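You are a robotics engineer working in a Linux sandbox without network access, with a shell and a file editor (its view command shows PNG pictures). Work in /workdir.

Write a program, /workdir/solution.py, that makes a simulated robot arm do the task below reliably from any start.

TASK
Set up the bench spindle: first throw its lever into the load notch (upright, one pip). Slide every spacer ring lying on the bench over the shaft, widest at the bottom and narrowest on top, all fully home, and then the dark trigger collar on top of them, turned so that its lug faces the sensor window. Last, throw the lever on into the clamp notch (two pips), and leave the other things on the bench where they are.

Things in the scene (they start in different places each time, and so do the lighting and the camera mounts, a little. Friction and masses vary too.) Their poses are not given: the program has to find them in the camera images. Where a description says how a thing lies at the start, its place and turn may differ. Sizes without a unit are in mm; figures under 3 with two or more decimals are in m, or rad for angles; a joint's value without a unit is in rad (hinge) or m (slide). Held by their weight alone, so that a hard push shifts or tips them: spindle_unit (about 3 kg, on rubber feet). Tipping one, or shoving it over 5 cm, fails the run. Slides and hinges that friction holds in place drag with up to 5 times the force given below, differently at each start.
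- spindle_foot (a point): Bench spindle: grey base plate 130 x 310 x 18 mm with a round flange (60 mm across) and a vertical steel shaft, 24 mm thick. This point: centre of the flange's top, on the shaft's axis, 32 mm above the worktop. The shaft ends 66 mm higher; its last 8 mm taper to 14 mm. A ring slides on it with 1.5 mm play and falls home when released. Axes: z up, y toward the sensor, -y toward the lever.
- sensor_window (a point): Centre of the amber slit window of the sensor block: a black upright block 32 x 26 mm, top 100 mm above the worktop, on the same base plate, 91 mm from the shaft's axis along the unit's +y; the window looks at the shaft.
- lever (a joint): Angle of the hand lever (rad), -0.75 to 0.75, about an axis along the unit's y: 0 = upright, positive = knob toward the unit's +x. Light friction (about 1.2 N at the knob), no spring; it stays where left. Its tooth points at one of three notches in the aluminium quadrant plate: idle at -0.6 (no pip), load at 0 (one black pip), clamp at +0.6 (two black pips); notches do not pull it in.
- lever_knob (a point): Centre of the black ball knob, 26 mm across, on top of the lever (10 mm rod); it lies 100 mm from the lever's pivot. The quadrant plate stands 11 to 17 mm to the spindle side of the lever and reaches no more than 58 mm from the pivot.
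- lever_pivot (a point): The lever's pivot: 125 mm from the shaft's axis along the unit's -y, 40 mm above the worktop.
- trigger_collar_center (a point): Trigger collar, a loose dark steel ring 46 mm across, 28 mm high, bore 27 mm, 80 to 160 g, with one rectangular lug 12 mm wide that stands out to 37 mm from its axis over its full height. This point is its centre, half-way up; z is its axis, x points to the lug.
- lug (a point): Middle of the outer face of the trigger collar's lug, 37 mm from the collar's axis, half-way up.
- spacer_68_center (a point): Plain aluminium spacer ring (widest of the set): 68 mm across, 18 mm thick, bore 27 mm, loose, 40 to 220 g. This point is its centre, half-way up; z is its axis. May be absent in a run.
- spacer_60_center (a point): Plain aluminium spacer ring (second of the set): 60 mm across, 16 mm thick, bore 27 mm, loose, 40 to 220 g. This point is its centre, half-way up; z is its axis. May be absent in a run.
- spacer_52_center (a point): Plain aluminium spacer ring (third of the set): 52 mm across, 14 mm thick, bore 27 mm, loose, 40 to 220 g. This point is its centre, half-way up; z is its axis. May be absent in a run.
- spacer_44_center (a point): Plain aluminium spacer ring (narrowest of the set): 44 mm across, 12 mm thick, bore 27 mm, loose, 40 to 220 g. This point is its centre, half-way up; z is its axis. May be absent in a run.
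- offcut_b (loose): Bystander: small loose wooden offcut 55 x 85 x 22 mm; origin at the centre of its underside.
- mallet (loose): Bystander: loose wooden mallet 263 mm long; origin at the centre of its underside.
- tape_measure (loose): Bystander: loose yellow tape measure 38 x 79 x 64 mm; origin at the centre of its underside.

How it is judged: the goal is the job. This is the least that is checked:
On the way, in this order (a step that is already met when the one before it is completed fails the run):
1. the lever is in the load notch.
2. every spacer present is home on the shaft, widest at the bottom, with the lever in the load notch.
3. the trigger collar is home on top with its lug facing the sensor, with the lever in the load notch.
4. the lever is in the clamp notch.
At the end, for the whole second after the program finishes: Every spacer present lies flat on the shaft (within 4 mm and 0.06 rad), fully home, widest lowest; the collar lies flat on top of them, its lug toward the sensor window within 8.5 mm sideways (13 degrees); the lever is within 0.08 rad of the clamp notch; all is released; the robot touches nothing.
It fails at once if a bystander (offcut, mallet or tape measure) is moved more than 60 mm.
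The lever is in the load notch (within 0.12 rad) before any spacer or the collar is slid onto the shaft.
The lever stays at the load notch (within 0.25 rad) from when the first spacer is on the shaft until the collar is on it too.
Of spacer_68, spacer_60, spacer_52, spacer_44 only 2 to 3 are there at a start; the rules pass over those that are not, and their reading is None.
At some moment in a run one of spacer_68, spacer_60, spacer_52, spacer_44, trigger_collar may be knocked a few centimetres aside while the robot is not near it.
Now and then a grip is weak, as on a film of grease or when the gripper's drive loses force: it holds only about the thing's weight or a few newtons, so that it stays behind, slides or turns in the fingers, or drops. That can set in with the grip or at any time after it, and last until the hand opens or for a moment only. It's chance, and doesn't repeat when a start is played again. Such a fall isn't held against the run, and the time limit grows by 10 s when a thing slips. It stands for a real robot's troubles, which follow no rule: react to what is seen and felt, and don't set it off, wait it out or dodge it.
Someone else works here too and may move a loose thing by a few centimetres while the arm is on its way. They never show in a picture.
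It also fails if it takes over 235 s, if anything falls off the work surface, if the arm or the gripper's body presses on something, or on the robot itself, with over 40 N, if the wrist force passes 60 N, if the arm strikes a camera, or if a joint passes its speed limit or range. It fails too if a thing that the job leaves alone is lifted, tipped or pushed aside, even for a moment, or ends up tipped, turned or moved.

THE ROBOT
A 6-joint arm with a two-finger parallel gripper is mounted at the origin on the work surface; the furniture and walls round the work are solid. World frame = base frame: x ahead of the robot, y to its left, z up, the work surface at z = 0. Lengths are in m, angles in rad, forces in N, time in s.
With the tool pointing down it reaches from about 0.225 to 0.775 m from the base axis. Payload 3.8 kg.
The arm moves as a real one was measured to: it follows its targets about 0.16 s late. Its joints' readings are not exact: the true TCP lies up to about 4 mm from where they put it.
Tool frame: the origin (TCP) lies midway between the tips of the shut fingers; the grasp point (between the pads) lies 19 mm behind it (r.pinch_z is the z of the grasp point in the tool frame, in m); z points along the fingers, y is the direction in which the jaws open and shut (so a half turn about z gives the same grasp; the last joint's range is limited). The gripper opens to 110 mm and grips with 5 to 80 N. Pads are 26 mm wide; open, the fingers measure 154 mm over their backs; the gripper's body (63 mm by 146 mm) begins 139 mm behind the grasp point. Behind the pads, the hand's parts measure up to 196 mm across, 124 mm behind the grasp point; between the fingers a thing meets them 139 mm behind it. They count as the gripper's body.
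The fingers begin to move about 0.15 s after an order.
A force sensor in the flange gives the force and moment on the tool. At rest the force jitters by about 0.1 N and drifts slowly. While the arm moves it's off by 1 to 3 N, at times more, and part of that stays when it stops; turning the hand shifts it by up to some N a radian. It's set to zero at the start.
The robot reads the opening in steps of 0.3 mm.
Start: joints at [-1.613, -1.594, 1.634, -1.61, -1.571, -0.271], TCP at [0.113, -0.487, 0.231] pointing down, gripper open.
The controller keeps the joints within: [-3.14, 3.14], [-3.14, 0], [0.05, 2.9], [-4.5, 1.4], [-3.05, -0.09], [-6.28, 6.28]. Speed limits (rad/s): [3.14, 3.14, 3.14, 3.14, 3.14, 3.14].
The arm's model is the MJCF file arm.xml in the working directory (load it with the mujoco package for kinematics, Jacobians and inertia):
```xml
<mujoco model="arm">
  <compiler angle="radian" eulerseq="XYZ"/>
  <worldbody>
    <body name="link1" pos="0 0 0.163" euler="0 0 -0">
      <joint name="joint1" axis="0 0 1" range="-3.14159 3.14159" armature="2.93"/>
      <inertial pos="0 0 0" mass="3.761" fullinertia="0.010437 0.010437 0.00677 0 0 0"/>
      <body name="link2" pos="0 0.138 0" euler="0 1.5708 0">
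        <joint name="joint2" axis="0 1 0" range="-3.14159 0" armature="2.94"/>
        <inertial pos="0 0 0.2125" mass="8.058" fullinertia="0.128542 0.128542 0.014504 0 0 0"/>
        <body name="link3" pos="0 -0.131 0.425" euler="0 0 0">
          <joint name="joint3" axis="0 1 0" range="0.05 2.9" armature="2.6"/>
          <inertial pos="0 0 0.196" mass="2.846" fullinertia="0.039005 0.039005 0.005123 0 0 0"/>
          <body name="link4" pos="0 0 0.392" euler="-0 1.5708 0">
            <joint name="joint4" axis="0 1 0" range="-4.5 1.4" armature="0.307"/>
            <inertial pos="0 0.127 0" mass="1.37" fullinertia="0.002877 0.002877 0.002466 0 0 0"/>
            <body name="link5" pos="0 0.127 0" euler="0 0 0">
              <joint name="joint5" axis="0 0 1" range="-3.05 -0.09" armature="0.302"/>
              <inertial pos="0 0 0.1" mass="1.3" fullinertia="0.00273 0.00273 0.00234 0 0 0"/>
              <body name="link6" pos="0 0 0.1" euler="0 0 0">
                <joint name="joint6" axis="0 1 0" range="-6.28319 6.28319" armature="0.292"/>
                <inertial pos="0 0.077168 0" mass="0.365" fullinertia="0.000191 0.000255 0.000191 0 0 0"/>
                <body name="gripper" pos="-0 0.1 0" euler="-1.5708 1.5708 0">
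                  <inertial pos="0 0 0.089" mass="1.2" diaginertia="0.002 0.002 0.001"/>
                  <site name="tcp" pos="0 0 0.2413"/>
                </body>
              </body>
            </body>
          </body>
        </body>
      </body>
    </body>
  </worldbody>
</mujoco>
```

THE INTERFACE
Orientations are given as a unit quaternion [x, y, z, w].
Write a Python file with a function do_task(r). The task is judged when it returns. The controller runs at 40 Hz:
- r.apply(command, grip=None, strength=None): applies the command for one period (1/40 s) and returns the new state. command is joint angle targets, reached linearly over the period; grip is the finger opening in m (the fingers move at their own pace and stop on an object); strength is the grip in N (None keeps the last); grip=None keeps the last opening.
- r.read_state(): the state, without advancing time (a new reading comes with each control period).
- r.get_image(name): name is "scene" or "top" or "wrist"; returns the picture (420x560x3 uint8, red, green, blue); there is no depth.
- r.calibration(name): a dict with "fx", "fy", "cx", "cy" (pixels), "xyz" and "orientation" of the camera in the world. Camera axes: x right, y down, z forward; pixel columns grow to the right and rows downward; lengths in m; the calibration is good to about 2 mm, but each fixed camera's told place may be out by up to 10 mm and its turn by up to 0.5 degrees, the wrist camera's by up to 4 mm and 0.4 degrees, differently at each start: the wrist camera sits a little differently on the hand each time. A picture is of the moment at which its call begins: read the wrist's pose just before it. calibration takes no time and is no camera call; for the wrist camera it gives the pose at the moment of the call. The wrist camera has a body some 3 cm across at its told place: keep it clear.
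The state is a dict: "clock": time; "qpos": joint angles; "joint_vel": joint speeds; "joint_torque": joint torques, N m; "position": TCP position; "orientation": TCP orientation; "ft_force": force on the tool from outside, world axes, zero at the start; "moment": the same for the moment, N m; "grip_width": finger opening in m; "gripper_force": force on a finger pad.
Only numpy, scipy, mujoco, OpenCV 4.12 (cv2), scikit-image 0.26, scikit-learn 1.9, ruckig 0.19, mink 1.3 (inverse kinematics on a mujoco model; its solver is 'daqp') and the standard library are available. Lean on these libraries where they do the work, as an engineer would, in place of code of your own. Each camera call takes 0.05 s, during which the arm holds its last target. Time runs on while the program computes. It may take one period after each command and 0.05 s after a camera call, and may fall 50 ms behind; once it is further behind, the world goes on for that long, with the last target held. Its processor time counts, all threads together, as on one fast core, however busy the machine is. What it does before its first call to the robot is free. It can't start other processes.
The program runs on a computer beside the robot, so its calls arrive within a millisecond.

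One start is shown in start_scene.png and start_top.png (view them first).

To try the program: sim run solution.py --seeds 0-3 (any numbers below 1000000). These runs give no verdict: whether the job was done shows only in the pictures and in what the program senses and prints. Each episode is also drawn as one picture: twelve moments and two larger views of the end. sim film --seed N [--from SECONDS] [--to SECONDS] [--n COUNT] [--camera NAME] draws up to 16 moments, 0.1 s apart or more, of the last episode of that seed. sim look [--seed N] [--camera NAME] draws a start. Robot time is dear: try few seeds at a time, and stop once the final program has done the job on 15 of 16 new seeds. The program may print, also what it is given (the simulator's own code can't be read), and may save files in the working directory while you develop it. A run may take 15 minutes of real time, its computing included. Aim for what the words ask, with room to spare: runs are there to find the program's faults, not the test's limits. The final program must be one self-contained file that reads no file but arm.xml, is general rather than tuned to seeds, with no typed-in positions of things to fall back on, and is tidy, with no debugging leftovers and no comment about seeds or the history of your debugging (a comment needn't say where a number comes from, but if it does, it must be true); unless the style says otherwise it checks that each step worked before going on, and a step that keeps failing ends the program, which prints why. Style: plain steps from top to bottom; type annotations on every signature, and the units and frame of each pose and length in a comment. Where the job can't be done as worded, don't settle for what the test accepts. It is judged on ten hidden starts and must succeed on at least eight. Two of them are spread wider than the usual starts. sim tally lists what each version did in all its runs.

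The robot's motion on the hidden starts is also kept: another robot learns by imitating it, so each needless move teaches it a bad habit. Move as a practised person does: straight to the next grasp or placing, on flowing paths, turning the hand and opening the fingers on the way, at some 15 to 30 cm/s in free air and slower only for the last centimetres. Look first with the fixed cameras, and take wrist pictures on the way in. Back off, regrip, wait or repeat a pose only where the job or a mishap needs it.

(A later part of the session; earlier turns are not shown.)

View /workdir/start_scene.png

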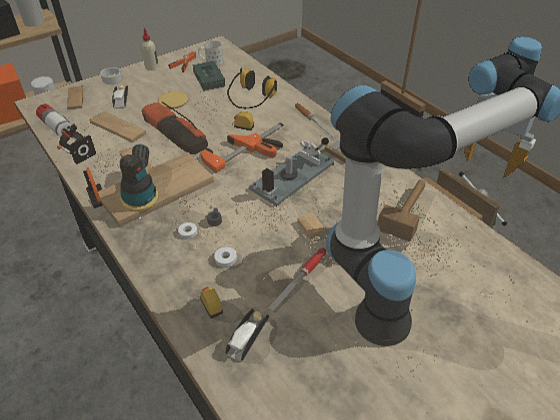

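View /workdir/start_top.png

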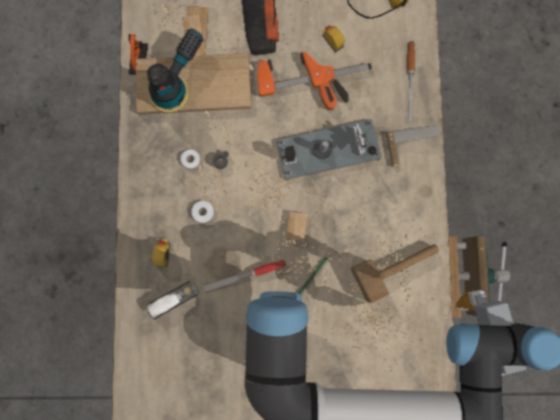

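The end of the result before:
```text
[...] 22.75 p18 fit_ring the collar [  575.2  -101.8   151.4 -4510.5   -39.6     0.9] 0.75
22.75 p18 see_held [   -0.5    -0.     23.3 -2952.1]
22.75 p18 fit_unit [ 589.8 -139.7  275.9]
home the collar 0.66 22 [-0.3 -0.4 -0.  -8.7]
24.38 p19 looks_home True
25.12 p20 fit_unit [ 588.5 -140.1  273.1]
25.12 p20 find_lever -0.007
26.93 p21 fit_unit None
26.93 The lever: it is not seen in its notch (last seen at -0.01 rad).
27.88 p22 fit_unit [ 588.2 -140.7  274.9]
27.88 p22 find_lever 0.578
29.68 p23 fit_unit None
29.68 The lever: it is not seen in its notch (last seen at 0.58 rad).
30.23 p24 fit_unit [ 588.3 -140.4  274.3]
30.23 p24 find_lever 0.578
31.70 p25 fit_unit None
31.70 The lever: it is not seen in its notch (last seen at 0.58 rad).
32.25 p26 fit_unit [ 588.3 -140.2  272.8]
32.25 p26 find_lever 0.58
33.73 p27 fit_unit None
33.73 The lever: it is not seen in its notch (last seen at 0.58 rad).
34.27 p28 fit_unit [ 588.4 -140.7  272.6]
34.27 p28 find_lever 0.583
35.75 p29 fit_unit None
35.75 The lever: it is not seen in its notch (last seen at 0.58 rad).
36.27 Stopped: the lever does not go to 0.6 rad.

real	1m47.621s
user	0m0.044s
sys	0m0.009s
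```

```bash
cd /workdir; python3 dev/show.py 65285:21,20 10919:22,19z 16994:22 63070:6,7,18,24
```

View /workdir/pics/t.png

View /workdir/pics/film_25_0.png

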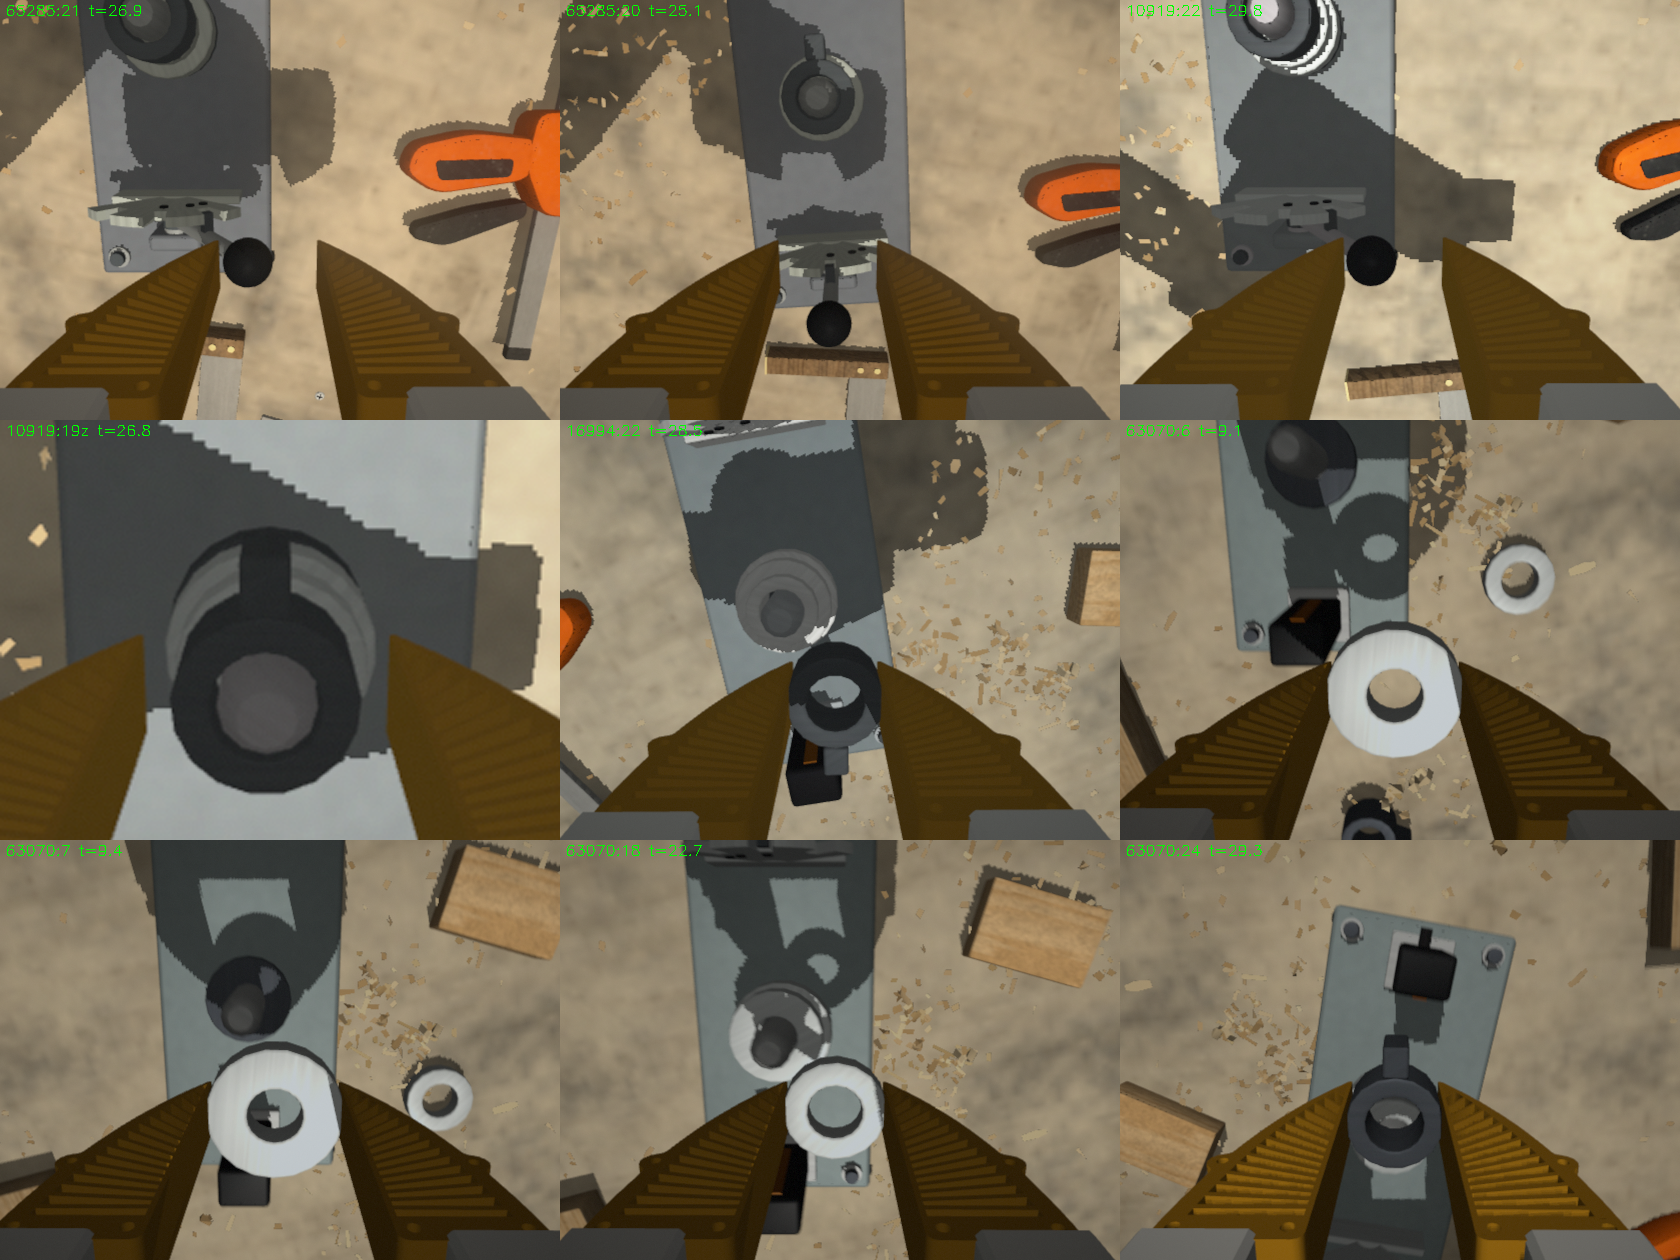

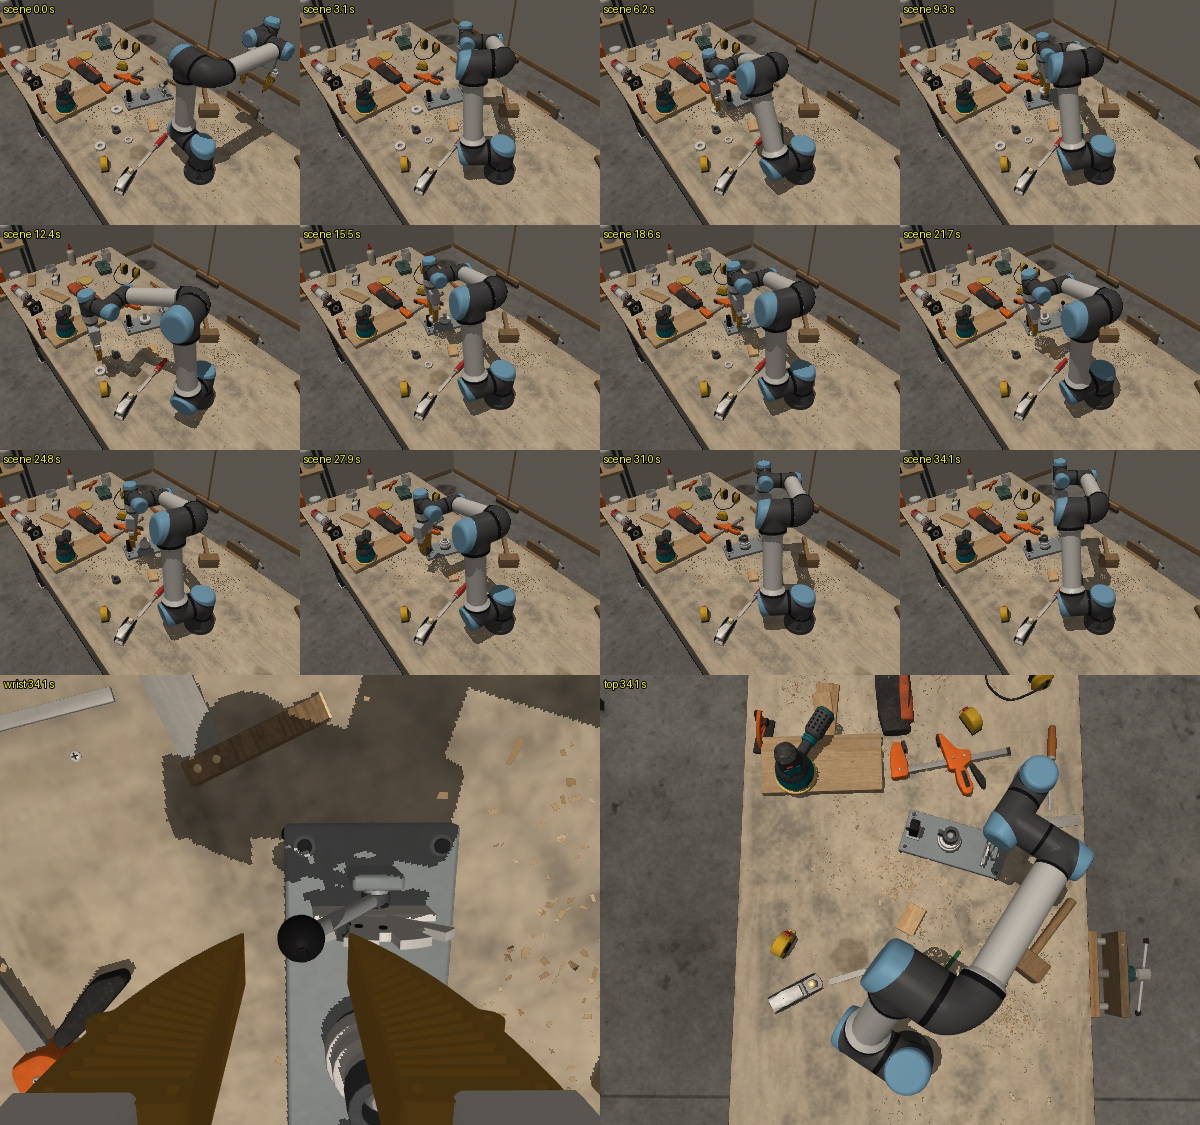

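```bash
cd /workdir; PYTHONPATH=dev python3 - <<'E'
from ed import *
between("    def align_survey","    def update_unit","")
rep("self.unit = self.surveyed_unit =","self.unit =")
rep("        bench.align_survey()\n","")
between("PLATE_EDGES =","LUG_EDGES",'''def rectangle(size: Array, y: float, z: float) -> Array:
    """Corners (m) of a level rectangle centred on (0, y, z), as a closed anticlockwise chain."""
    return np.array([[*(size / 2 * side + [0, y]), z]
                     for side in [(1, -1), (1, 1), (-1, 1), (-1, -1), (1, -1)]])


PLATE = rectangle(PLATE_SIZE, PLATE_CENTRE_Y, PLATE_TOP)
PLATE_EDGES = line_edges(PLATE, 0.004)
PLATE_SIDES, PLATE_ENDS = PLATE_EDGES[PLATE_EDGES[:, 3] == 0], PLATE_EDGES[PLATE_EDGES[:, 3] != 0]
SENSOR_EDGES = line_edges(rectangle(SENSOR_SIZE, SENSOR_Y, SENSOR_TOP), 0.002)
UNIT_UPRIGHTS = [FLANGE_RADIUS * spokes(12),  # footprints of the flange, the sensor and the lever
                 rectangle(SENSOR_SIZE + 0.012, SENSOR_Y, 0.0),
                 rectangle(np.array([0.120, 0.050]), LEVER_PIVOT[1], 0.0)]
''')
rep("SENSOR_CENTRE = np.array([0.0, 0.091, 0.080])","SENSOR_SIZE = np.array([0.032, 0.026])\nSENSOR_Y, SENSOR_TOP = 0.091, 0.100")
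rep("+ SENSOR_CENTRE]","+ [0, SENSOR_Y, 0.8 * SENSOR_TOP]]")
rep("corners: list[tuple[float, float, float]]","corners: Array")
rep("zip(np.array(corners[:-1]), np.array(corners[1:]))","zip(corners[:-1], corners[1:])")
between("LUG_EDGES =","@dataclass",'''LUG_EDGES = line_edges(np.array([[COLLAR_SIZE[0] / 2, -LUG_HALF_WIDTH, 0],
                                 [LUG_REACH, -LUG_HALF_WIDTH, 0], [LUG_REACH, LUG_HALF_WIDTH, 0],
                                 [COLLAR_SIZE[0] / 2, LUG_HALF_WIDTH, 0]]), 0.002)


''')
rep('''    def plan(''','''    def project_edges(self, pose: Array, edges: Array) -> tuple[Array, Array]:
        """Pixels and outward normals of the edges of a thing at this pose (world)."""
        pixels = self.project(to_world(pose, edges[..., :3]))
        along = self.project(to_world(pose, edges[..., :3] + 1e-4 * edges[..., 3:])) - pixels
        return pixels, along[..., ::-1] * [-1, 1] / np.linalg.norm(along, axis=-1, keepdims=True)

    def edge_evidence(self, pose: Array, trials: Array) -> Array:
        """How much contrast runs along each of a stack of edge lists at this pose (world)."""
        pixels, normals = self.project_edges(pose, trials)
        steps = np.linalg.norm(self.sample(pixels + normals) - self.sample(pixels - normals), axis=2)
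        return np.nan_to_num(steps / (steps + 0.3), nan=0.15).sum(axis=1)

    def plan(''')
between("        points, tangents = edges","\n        offsets = np.arange",'''        points = edges[:, :3]
        pixels, normals = view.project_edges(pose, edges)
''')
between("def fit_unit","def fit_ring",'''def fit_unit(view: View, guess: Array, stack_rim: Array) -> Array | None:
    """The unit's pose (world) within 5 cm of the guess, if it shows.

    The long sides of the plate give its line. As the hand may hide the plate's ends, the
    sensor, the shaft's tip and the top of the stack (an edge list) help to place it along that.
    """
    spread = np.array([0.02, 0.02, 1e-5, 0.1, 1e-5, 1e-5])
    for reaches in ((6, 3), (60, 20, 6, 3)):
        sides = fit_edges(view, lambda eye: silhouette(PLATE_SIDES, PLATE_TOP, eye), guess, spread,
                          reaches, bluer=1)
        if sides.support > 0.65:
            break
    else:
        return None
    marks = np.vstack([silhouette(PLATE_ENDS, PLATE_TOP, to_local(sides.pose, view.eye)),
                       SENSOR_EDGES, circle_edges(TIP_RADIUS, SHAFT_TOP, 40), stack_rim])
    marks = marks[np.abs(marks[:, 3]) > 0.5]
    slides = np.arange(-0.05, 0.05, 0.0005)  # m along the unit's y
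    evidence = view.edge_evidence(sides.pose, marks + slides[:, None, None] * np.eye(6)[1])
    _E[:] = [evidence]
    origin = to_world(sides.pose, np.array([0, slides[evidence.argmax()], 0]))
    return flat_pose(*origin[:2], 0.0, sides.pose[3])


''')
rep("    guesses = []\n    for contour","    poses = []  # each way round\n    for contour")
rep("guesses.append(flat_pose(*origin","poses.append(flat_pose(*origin")
rep("    poses = [pose for guess in guesses if (pose := fit_unit(top, guess)) is not None]\n","")
rep("        pose = fit_unit(view, self.unit)\n","""        radius = self.stack[-1].diameter / 2 if self.stack else FLANGE_RADIUS
        pose = fit_unit(view, self.unit, circle_edges(radius, self.seat, 60))
""")
between("    def home(","    def update_unit",'''    @property
    def seat(self) -> float:
        """Height (m, world) of the face that the next ring comes to lie on."""
        return FLANGE_TOP + sum(ring.thickness for ring in self.stack)

    def home(self, ring: Ring) -> Array:
        """The pose (world) of the next ring when it is fully home on the shaft."""
        return flat_pose(*self.unit[:2], self.seat + ring.thickness, self.sensor_yaw)

''')
rep("        self.rings = survey_rings(top)\n","        self.rings = survey_rings(top)\n        self.stack: list[Ring] = []  # those that are on the shaft, from the bottom up\n")
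rep("        ring.pose = bench.home(ring)\n","        ring.pose = bench.home(ring)\n        bench.stack.append(ring)\n")
rep("    seat = bench.home(ring)[2] - ring.thickness  # m, world\n","")
rep("arm.aim_z(seat +","arm.aim_z(bench.seat +");rep("< seat + 0.006","< bench.seat + 0.006")
rep("edges[facing(edges, eye) | on_lug]","edges[facing(edges, eye) | (ring.is_collar & (edges[:, 2] == 0))]")
rep("        on_lug = np.linalg.norm(edges[:, :2], axis=1) > ring.diameter / 2 + 0.001\n","")
rep("    return 2 * np.pi * np.argmax(np.sum(flanks, axis=0)) / len(out)","""    turned = np.concatenate([LUG_EDGES[:, [x]] * out + LUG_EDGES[:, [x + 1]] * side for x in (0, 3)],
                            axis=2)
    score = np.sum(flanks, axis=0) + view.edge_evidence(unturned, turned)
    return 2 * np.pi * score.argmax() / len(out)""")
rep("side * lateral - [0, 0, 0.005]","side * lateral - [0, 0, 0.010]")
rep("Array = np.ndarray\n","Array = np.ndarray\n_E=[];_L=[]\n")
save()
E
cat > dev/rp.py <<'E'
import sys,pickle,glob,time
sys.path.insert(0,'.');import solution as S
from solution import *
np.set_printoptions(precision=1,suppress=True,linewidth=170)
def wv(p,err):
    _,state,cal,im=p;view=View(cal,im);tool=Rotation.from_quat(state["orientation"]).as_matrix();view.eye+=tool@err
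    for side in (-1, 1):
        view.hide(state["position"]+np.array([[x,side*(state["grip_width"]/2+y),z] for y,z in FINGER_PROFILE for x in (-.013,.013)])@tool.T)
    return view
def load(f):
    L,P,C=pickle.load(open(f,'rb'));return L,P,C,wrist_mount_error(View(*P[0][2:]),P[0][1]),Bench(View(*P[1][2:]))
if __name__=='__main__':
  rng=np.random.default_rng(0)
  for f in sorted(glob.glob('data/run_*.pkl')):
    L,P,C,e,B=load(f);print(f,B.unit*1e3,B.lever);seen=set()
    for n,i,o in C:
        if i<2 or (n,i) in seen: continue
        seen.add((n,i));v=wv(P[i],e);r=B.rings[min(len(B.stack),len(B.rings)-1)]
        if n=='fit_ring':
            last=o[0]
            if r.is_collar and o[0][2]<.05: F=find_ring(v,r,r.pose,.07);print('   collar',i,F.pose[:4]*1e3,round(F.support,2))
        if n=='fit_unit':
            if ('see_held',i) in seen: v.hide(to_world(last,r.visible_edges(to_local(last,v.eye))[:,:3]))
            t=time.process_time();ok=B.update_unit(v);t=time.process_time()-t;E=S._E[0].copy();k=E.argmax();m=E[k];md=np.median(E);E[max(k-8,0):k+8]=0;u=B.unit.copy();good=0
            for _ in range(10):
                a=rng.uniform(0,7);B.unit=u+[.035*np.cos(a),.035*np.sin(a),0,rng.uniform(-.1,.1),0,0];good+=B.update_unit(v) and np.linalg.norm(B.unit[:2]-u[:2])<.002
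            B.unit=u;print(i,ok,u[[0,1,3]]*1e3,f'{m-md:.0f} {E.max()-md:.0f} {t:.3f}',good)
        if n=='looks_home' and r not in B.stack:
            looks_home(v,B,r);print('   ',S._L[-1]);B.stack.append(r)
            for sz in SPACER_SIZES+[COLLAR_SIZE]:
                if not r.is_collar and (sz[0]<r.diameter or sz==COLLAR_SIZE): looks_home(v,B,Ring(*sz,None,sz==COLLAR_SIZE));print('        neg',S._L[-1])
E
python3 dev/rp.py
```

```text
Traceback (most recent call last):
  File "/workdir/dev/rp.py", line 15, in <module>
    L,P,C,e,B=load(f);print(f,B.unit*1e3,B.lever);seen=set()
              ~~~~^^^
  File "/workdir/dev/rp.py", line 11, in load
    L,P,C=pickle.load(open(f,'rb'));return L,P,C,wrist_mount_error(View(*P[0][2:]),P[0][1]),Bench(View(*P[1][2:]))
                                                 ~~~~~~~~~~~~~~~~~^^^^^^^^^^^^^^^^^^^^^^^^^
  File "/workdir/solution.py", line 473, in wrist_mount_error
    pads = np.vstack([line_edges([(x, -y, 0.05), (x, -y, 0), (-x, -y, 0)], 0.0015),
                      ~~~~~~~~~~^^^^^^^^^^^^^^^^^^^^^^^^^^^^^^^^^^^^^^^^^^^^^^^^^^
  File "/workdir/solution.py", line 139, in line_edges
    length = np.linalg.norm(end - start)
                            ~~~~^~~~~~~
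TypeError: unsupported operand type(s) for -: 'tuple' and 'tuple'
```

```bash
cd /workdir; PYTHONPATH=dev python3 - <<'E'
from ed import *
rep("[(x, -y, 0.05), (x, -y, 0), (-x, -y, 0)]","np.array([[x, -y, 0.05], [x, -y, 0], [-x, -y, 0]])")
rep("[(-x, y, 0), (x, y, 0), (x, y, 0.05)]","np.array([[-x, y, 0], [x, y, 0], [x, y, 0.05]])")
save()
E
python3 dev/rp.py
```

```text
data/run_10919.pkl [ 559.9 -129.1    0.    51.2    0.     0. ] -0.5774999999999998
2 True [547.1 -97.6  46. ] 22 7 0.020 10
3 True [546.3 -98.2  54.9] 39 11 0.011 10
6 True [ 548.7 -100.1   52.6] 29 9 0.011 10
7 True [547.9 -99.6  52.8] 32 9 0.011 10
    home the 60 mm spacer 0.74 0 [ 0.1 -0.2 -0.   0. ]
        neg home the 52 mm spacer 0.11 0 [-0.1 -0.5 -0.  -0. ]
        neg home the 44 mm spacer 0.08 0 [ 0.2 -0.5 -0.  -0. ]
        neg home the collar 0.12 0 [0.2 0.4 0.  0. ]
11 True [ 548.6 -101.6   50.9] 18 13 0.011 10
12 True [548.  -99.6  51.9] 29 15 0.010 10
    home the 52 mm spacer 0.73 0 [ 0.3  0.4 -0.  -0. ]
        neg home the 44 mm spacer 0.07 0 [ 0.5 -0.9 -0.   0. ]
        neg home the collar 0.21 0 [ 0.3  0.1 -0.   0. ]
   collar 14 [ 514.7  160.8   28.  5204.4] 0.47
   collar 15 [ 511.7  167.6   28.  5188.8] 0.67
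   collar 16 [ 511.9  167.2   28.  5187.5] 0.68
17 True [547.6 -99.1  51.6] 21 8 0.011 10
18 True [547.  -99.1  54.3] 21 21 0.011 2
    home the collar 0.49 9 [-0.2 -0.3 -0.  11.2]
21 True [545.8 -99.2  53.3] 39 9 0.011 10
22 True [545.8 -98.7  51.8] 17 7 0.011 10
23 True [545.5 -99.2  53.2] 32 14 0.012 10
24 True [546.  -98.7  51.6] 16 7 0.013 10
data/run_16994.pkl [ 627.  -119.5    0.  -294.2    0.     0. ] -0.45749999999999974
2 True [ 623.7 -119.6 -286.7] 22 12 0.012 10
3 True [ 623.2 -119.9 -282.6] 35 8 0.012 8
6 True [ 625.1 -121.5 -284.7] 17 9 0.010 10
7 True [ 624.5 -120.9 -285.4] 20 12 0.011 10
    home the 68 mm spacer 0.76 0 [-0.2 -0.2 -0.   0. ]
        neg home the 60 mm spacer 0.09 0 [ 0.3 -0.1 -0.  -0. ]
        neg home the 52 mm spacer 0.11 0 [-0.  -0.5 -0.   0. ]
        neg home the 44 mm spacer 0.07 0 [ 0.1 -1.2 -0.   0. ]
        neg home the collar 0.15 1 [-0.1  0.3  0.  -6.9]
11 True [ 625.4 -121.1 -283.8] 27 17 0.010 10
12 True [ 624.1 -121.8 -284.5] 18 16 0.010 10
    home the 60 mm spacer 0.84 0 [ 0.2  0.9  0.  -0. ]
        neg home the 52 mm spacer 0.31 0 [-0.8 -3.1 -0.  -0. ]
        neg home the 44 mm spacer 0.24 0 [-1.  -3.1 -0.  -0. ]
        neg home the collar 0.14 4 [ 1.   0.2  0.  30. ]
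16 True [ 625.6 -120.6 -282.7] 30 19 0.010 10
17 True [ 624.3 -120.8 -284.6] 16 9 0.011 10
    home the 44 mm spacer 0.67 0 [ 0.   0.4  0.  -0. ]
        neg home the collar 0.22 2 [-0.5  1.3  0.  22.7]
   collar 19 [493.  179.9  28.  109.3] 0.8
   collar 20 [494.1 180.1  28.  121.8] 0.68
21 True [ 626.1 -121.3 -278.3] 15 9 0.010 10
22 True [ 635.6  -82.4 -284.9] 16 15 0.010 10
    home the collar 0.26 12 [  0.7  -0.2   0.  -22. ]
24 True [ 623.5 -120.5 -283.2] 22 13 0.008 10
25 True [ 623.9 -121.2 -275.9] 19 3 0.009 10
data/run_63070.pkl [ 594.   -22.1    0.  -247.1    0.     0. ] -0.6699999999999998
2 True [ 585.7  -25.1 -251.6] 18 10 0.020 3
3 True [ 584.2  -24.8 -242.1] 39 11 0.008 8
6 True [ 585.4  -27.6 -242.4] 22 13 0.008 10
7 True [ 585.1  -27.  -242.9] 19 10 0.008 10
    home the 68 mm spacer 0.77 0 [-1.1  1.1 -0.   0. ]
        neg home the 60 mm spacer 0.10 0 [ 0.9 -0.7 -0.   0. ]
        neg home the 52 mm spacer 0.14 0 [-1.2 -0.6 -0.   0. ]
        neg home the 44 mm spacer 0.17 0 [-1.1  0.3  0.  -0. ]
        neg home the collar 0.18 10 [-0.1  0.6  0.  62.4]
11 False [ 585.1  -27.  -242.9] 20 11 0.010 0
12 True [ 585.   -27.  -242.6] 20 18 0.008 10
    home the 60 mm spacer 0.69 0 [-0.   0.3 -0.  -0. ]
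        neg home the 52 mm spacer 0.13 0 [-0.7 -1.5 -0.   0. ]
        neg home the 44 mm spacer 0.18 0 [-0.5 -0.7 -0.  -0. ]
        neg home the collar 0.13 1 [ 0.3 -0.   0.  17.9]
17 False [ 585.   -27.  -242.6] 20 18 0.013 0
18 True [ 585.1  -27.1 -240.7] 20 14 0.011 6
    home the 52 mm spacer 0.71 0 [-0.   0.6  0.   0. ]
        neg home the 44 mm spacer 0.46 0 [-1.  -3.5 -0.   0. ]
        neg home the collar 0.17 4 [-0.5 -1.5 -0.  17. ]
   collar 20 [ 625.6  269.9   28.  2517.9] 0.0
   collar 21 [ 625.4  269.5   28.  2508.5] 0.71
   collar 22 [ 625.5  268.2   28.  2492.5] 0.7
23 True [ 584.5  -29.  -253.7] 13 4 0.010 7
24 True [ 585.7  -26.7 -248.3] 18 15 0.010 10
    home the collar 0.71 15 [-0.4 -1.2  0.   3.7]
26 True [ 585.3  -27.1 -244.4] 29 6 0.010 10
27 True [ 585.5  -25.6 -244.9] 19 6 0.010 10
data/run_65285.pkl [ 580.8 -123.8    0.   270.9    0.     0. ] -0.6525
2 True [ 589.2 -139.1  267.7] 21 10 0.010 8
3 True [ 588.2 -139.3  276.6] 33 10 0.010 10
6 True [ 590.6 -137.6  272.9] 15 13 0.010 10
7 True [ 590.4 -140.3  273.7] 31 18 0.010 10
    home the 60 mm spacer 0.71 0 [ 0.2 -0.5 -0.   0. ]
        neg home the 52 mm spacer 0.07 0 [ 0.4 -0.6 -0.   0. ]
        neg home the 44 mm spacer 0.07 0 [ 0.3 -1.8 -0.   0. ]
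        neg home the collar 0.17 4 [-0.3  0.5  0.  28. ]
11 True [ 591.9 -142.5  273.2] 18 12 0.012 10
12 True [ 590.5 -140.8  274.3] 28 16 0.012 10
    home the 44 mm spacer 0.76 0 [-0.1  0.6  0.   0. ]
        neg home the collar 0.34 7 [-0.4  0.7 -0.  12.1]
   collar 14 [ 400.8  116.2   28.  5405.2] 0.0
   collar 15 [ 459.8  168.5   28.  1193.5] 0.83
   collar 16 [ 460.5  168.    28.  1192.2] 0.73
17 True [ 591.2 -141.1  280.2] 11 7 0.011 10
18 True [ 589.8 -139.9  275.5] 18 16 0.008 10
    home the collar 0.70 22 [-0.3  0.  -0.  -2. ]
20 True [ 588.4 -139.8  272.7] 33 6 0.008 10
21 True [ 588.2 -139.9  273.5] 12 6 0.009 10
22 True [ 588.  -139.9  274.2] 24 4 0.010 10
23 True [ 588.3 -139.8  272.2] 11 5 0.008 10
24 True [ 588.2 -139.9  273.1] 21 7 0.009 10
25 True [ 588.3 -139.8  272.3] 12 6 0.008 10
26 True [ 588.2 -139.9  272.7] 20 5 0.011 10
27 True [ 588.3 -139.8  273.2] 12 6 0.011 10
28 True [ 588.1 -139.9  273.5] 22 6 0.011 10
29 True [ 588.3 -139.8  272.6] 12 5 0.014 10
```

```bash
cd /workdir; PYTHONPATH=dev python3 - <<'E'
from ed import *
between("    def edge_evidence","    def plan(",'''    def edge_evidence(self, pose: Array, trials: Array, inside: Array | None = None) -> Array:
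        """About how many edges show, of each in a stack of edge lists at this pose (world)."""
        pixels, normals = self.project_edges(pose, trials)
        across, along = (contrast(self.sample(pixels - way) - self.sample(pixels + way), inside)
                         for way in (normals, normals[..., ::-1] * [-1, 1]))
        return np.fmax((across - 2 * np.abs(along)) / (np.abs(across) + 0.12), 0).sum(axis=1)

''')
rep("class View:",'''def contrast(steps: Array, inside: Array | None) -> Array:
    """Size of steps in a view's layers: toward how a thing looks `inside`, or else of any kind."""
    return np.linalg.norm(steps, axis=-1) if inside is None else steps @ inside


class View:''')
rep("bluer: int = 0) -> Fit","inside: Array | None = None) -> Fit")
between(" `bluer` is",'    """\n    pose = guess',"\n")
rep("bluer * steps[..., 1] if bluer else np.linalg.norm(steps, axis=2)","contrast(steps, inside)")
rep("(0.3 if bluer else 0.08)","(0.08 if inside is None else 0.3)")
rep("bluer=1","BLUER");rep("bluer=-1","-BLUER")
rep("METAL_BLUE = ","DARKER, BLUER = np.array([-1.0, 0.0]), np.array([0.0, 1.0])  # in a view's two layers\nMETAL_BLUE = ")
rep("@ [-1, 1]).mean","@ (DARKER + BLUER)).mean")
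between("    contrast = np.nan_to_num","    return float(angles[crest]",'''    score = np.nan_to_num(np.clip(outside - inside, -0.6, 0.6)).mean(axis=1)
    if score.max() < 0.25:
        return None
    crest = (score > 0.9 * score.max()) & (np.abs(angles - angles[score.argmax()]) < 0.1)
''')
rep("""    contrast = (face - around)[:, 0]
    return float(np.nanmedian(contrast)) if np.isfinite(contrast).any()""","""    lighter = (face - around)[:, 0]
    return float(np.nanmedian(lighter)) if np.isfinite(lighter).any()""")
between("    marks = np.vstack","    _E[:]",'''    marks = [(silhouette(PLATE_ENDS, PLATE_TOP, to_local(sides.pose, view.eye)), BLUER),
             (SENSOR_EDGES, DARKER), (circle_edges(TIP_RADIUS, SHAFT_TOP, 40), -DARKER),
             (stack_rim, None)]
    slides = np.arange(-0.05, 0.05, 0.0005)  # m along the unit's y
    shifts = slides[:, None, None] * np.eye(6)[1]
    _F[:] = [view.edge_evidence(sides.pose, edges[np.abs(edges[:, 3]) > 0.4] + shifts, look) for edges, look in marks]
    evidence = sum(view.edge_evidence(sides.pose, edges[np.abs(edges[:, 3]) > 0.4] + shifts, look)
                   for edges, look in marks)
''')
rep("_E=[];","_E=[];_F=[];")
save()
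E
sed -i 's/E=S._E\[0\].copy();/E=S._E[0].copy();FF=[(int(x.argmax()-E.argmax()),int(x.max())) for x in S._F];/; s/,good)/,good,FF)/' dev/rp.py; python3 dev/rp.py | grep -vE "neg|collar|home"
```

```text
data/run_10919.pkl [ 559.9 -129.1    0.    51.2    0.     0. ] -0.5774999999999998
2 True [547.1 -97.6  46. ] 27 1 0.045 10 [(0, 23), (-164, 0), (-164, 0), (0, 4)]
3 True [546.3 -98.7  54.9] 51 16 0.031 10 [(-1, 23), (-98, 0), (3, 13), (1, 22)]
6 True [ 548.7 -100.6   52.4] 24 11 0.031 9 [(0, 12), (-51, 10), (2, 5), (0, 10)]
7 True [547.9 -99.6  53.2] 37 10 0.023 10 [(0, 7), (29, 10), (1, 13), (0, 22)]
11 True [ 548.5 -100.6   50.3] 23 13 0.026 10 [(0, 6), (29, 10), (1, 8), (-2, 13)]
12 True [ 548.  -100.1   51.4] 35 12 0.027 10 [(0, 8), (28, 12), (2, 12), (0, 21)]
17 True [547.6 -99.1  51.4] 27 8 0.020 10 [(0, 26), (63, 8), (-102, 0), (-4, 2)]
18 True [547.1 -99.6  54. ] 20 18 0.017 7 [(0, 21), (30, 16), (-99, 2), (97, 3)]
21 True [545.8 -99.2  53.6] 47 7 0.025 10 [(1, 11), (-87, 2), (1, 18), (-2, 21)]
22 True [545.8 -98.7  52. ] 21 7 0.022 10 [(-2, 7), (-101, 0), (0, 7), (1, 9)]
23 True [545.5 -99.2  53.2] 44 10 0.022 10 [(0, 14), (-99, 0), (1, 18), (0, 13)]
24 True [546.  -98.7  51.4] 19 10 0.030 10 [(-1, 6), (-101, 0), (0, 7), (1, 9)]
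data/run_16994.pkl [ 627.  -119.5    0.  -294.2    0.     0. ] -0.45749999999999974
2 True [ 623.7 -119.6 -286.7] 27 1 0.027 10 [(0, 22), (-98, 0), (-98, 0), (2, 5)]
3 True [ 623.2 -119.9 -282.6] 45 15 0.026 8 [(-1, 24), (-99, 0), (2, 9), (1, 21)]
6 True [ 625.2 -121.  -284.7] 25 6 0.019 10 [(0, 7), (4, 7), (-1, 8), (0, 13)]
7 True [ 624.5 -120.8 -284.7] 31 12 0.017 10 [(78, 8), (29, 12), (0, 5), (-1, 20)]
11 True [ 625.4 -121.1 -283.9] 39 17 0.023 10 [(34, 7), (29, 14), (0, 16), (0, 18)]
12 True [ 624.4 -120.8 -284.5] 22 11 0.020 9 [(82, 8), (30, 12), (2, 6), (-3, 15)]
16 True [ 625.6 -120.7 -283.1] 35 16 0.016 10 [(53, 5), (28, 9), (0, 16), (-1, 20)]
17 True [ 624.4 -120.3 -284.7] 25 10 0.018 10 [(-2, 10), (29, 7), (0, 7), (-1, 11)]
21 True [ 626.  -121.3 -278.7] 25 8 0.025 10 [(-82, 3), (13, 1), (0, 16), (0, 10)]
22 True [ 624.5 -120.3 -285. ] 14 13 0.022 10 [(79, 7), (28, 11), (0, 8), (-4, 7)]
24 True [ 623.5 -120.5 -283.5] 42 13 0.020 10 [(-2, 24), (-72, 4), (3, 18), (2, 19)]
25 True [ 623.9 -121.2 -275.8] 24 1 0.019 10 [(0, 24), (-99, 0), (-99, 0), (-19, 0)]
data/run_63070.pkl [ 594.   -22.1    0.  -247.1    0.     0. ] -0.6699999999999998
2 True [ 585.7  -25.1 -251.6] 23 2 0.028 3 [(0, 22), (-90, 0), (-90, 0), (-1, 1)]
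3 True [ 584.1  -25.3 -242.1] 56 15 0.021 9 [(-1, 24), (-99, 0), (1, 19), (1, 18)]
6 True [ 585.3  -27.6 -242.9] 34 9 0.019 9 [(21, 5), (27, 9), (0, 10), (1, 16)]
7 True [ 585.   -27.5 -242.9] 34 10 0.017 10 [(74, 7), (28, 11), (1, 13), (-1, 25)]
11 False [ 585.   -27.5 -242.9] 34 9 0.012 0 [(-1, 2), (28, 10), (2, 12), (-1, 25)]
12 True [ 585.   -27.  -243.3] 25 13 0.019 10 [(79, 6), (26, 13), (1, 12), (-2, 14)]
17 False [ 585.   -27.  -243.3] 25 13 0.013 0 [(79, 6), (26, 13), (1, 12), (-2, 14)]
18 True [ 585.1  -27.1 -240.7] 28 12 0.020 6 [(-2, 10), (29, 8), (1, 7), (-1, 14)]
23 True [ 584.5  -29.  -254. ] 17 3 0.020 7 [(1, 16), (-58, 2), (103, 2), (19, 3)]
24 True [ 585.7  -26.7 -248.4] 22 14 0.021 10 [(0, 23), (30, 15), (-56, 3), (-43, 3)]
26 True [ 585.2  -27.6 -244.4] 41 7 0.018 10 [(0, 9), (-76, 2), (2, 16), (-1, 21)]
27 True [ 585.6  -25.1 -244.7] 20 4 0.026 10 [(-2, 6), (-105, 0), (0, 7), (-1, 8)]
data/run_65285.pkl [ 580.8 -123.8    0.   270.9    0.     0. ] -0.6525
2 True [ 589.2 -139.1  267.7] 24 3 0.036 8 [(0, 24), (-66, 0), (-66, 0), (-54, 0)]
3 True [ 588.2 -139.3  276.6] 41 13 0.038 10 [(-1, 25), (-100, 0), (2, 11), (-12, 13)]
6 True [ 591.7 -141.5  272.9] 17 15 0.038 10 [(2, 6), (30, 12), (2, 6), (0, 8)]
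7 True [ 590.4 -140.3  273.1] 39 13 0.039 10 [(75, 7), (29, 13), (1, 16), (-1, 22)]
11 True [ 591.7 -141.5  273.4] 29 12 0.039 10 [(1, 12), (30, 12), (2, 6), (-1, 15)]
12 True [ 590.4 -140.3  273.7] 41 14 0.024 10 [(-1, 8), (30, 12), (1, 16), (-2, 24)]
17 True [ 591.2 -141.1  278.7] 12 4 0.025 10 [(0, 13), (72, 2), (-98, 0), (-98, 0)]
18 True [ 589.8 -139.9  275.5] 22 18 0.025 10 [(0, 22), (30, 18), (-58, 2), (-76, 2)]
20 True [ 588.4 -139.8  272.7] 45 10 0.024 10 [(0, 12), (-86, 1), (0, 12), (0, 22)]
21 True [ 588.2 -139.9  273.3] 19 6 0.025 10 [(-1, 7), (-100, 0), (1, 7), (1, 6)]
22 True [ 588.  -139.9  274.4] 34 7 0.025 10 [(-1, 15), (-100, 0), (1, 13), (2, 10)]
23 True [ 588.3 -139.8  272.3] 17 6 0.025 10 [(-2, 7), (-100, 0), (1, 6), (0, 5)]
24 True [ 588.2 -139.9  272.9] 32 7 0.026 10 [(-1, 13), (-100, 0), (1, 11), (0, 10)]
25 True [ 588.3 -139.8  272.4] 17 8 0.025 10 [(-1, 7), (-100, 0), (1, 5), (-1, 7)]
26 True [ 588.2 -139.9  272.7] 31 7 0.025 10 [(-1, 13), (-100, 0), (0, 11), (-2, 10)]
27 True [ 588.3 -139.8  273.2] 17 7 0.028 10 [(-1, 6), (-100, 0), (1, 6), (0, 6)]
28 True [ 588.  -139.9  274.1] 32 7 0.028 10 [(0, 14), (-100, 0), (0, 12), (1, 9)]
29 True [ 588.3 -139.8  272.8] 17 8 0.025 10 [(-1, 6), (-100, 0), (1, 6), (0, 6)]
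```

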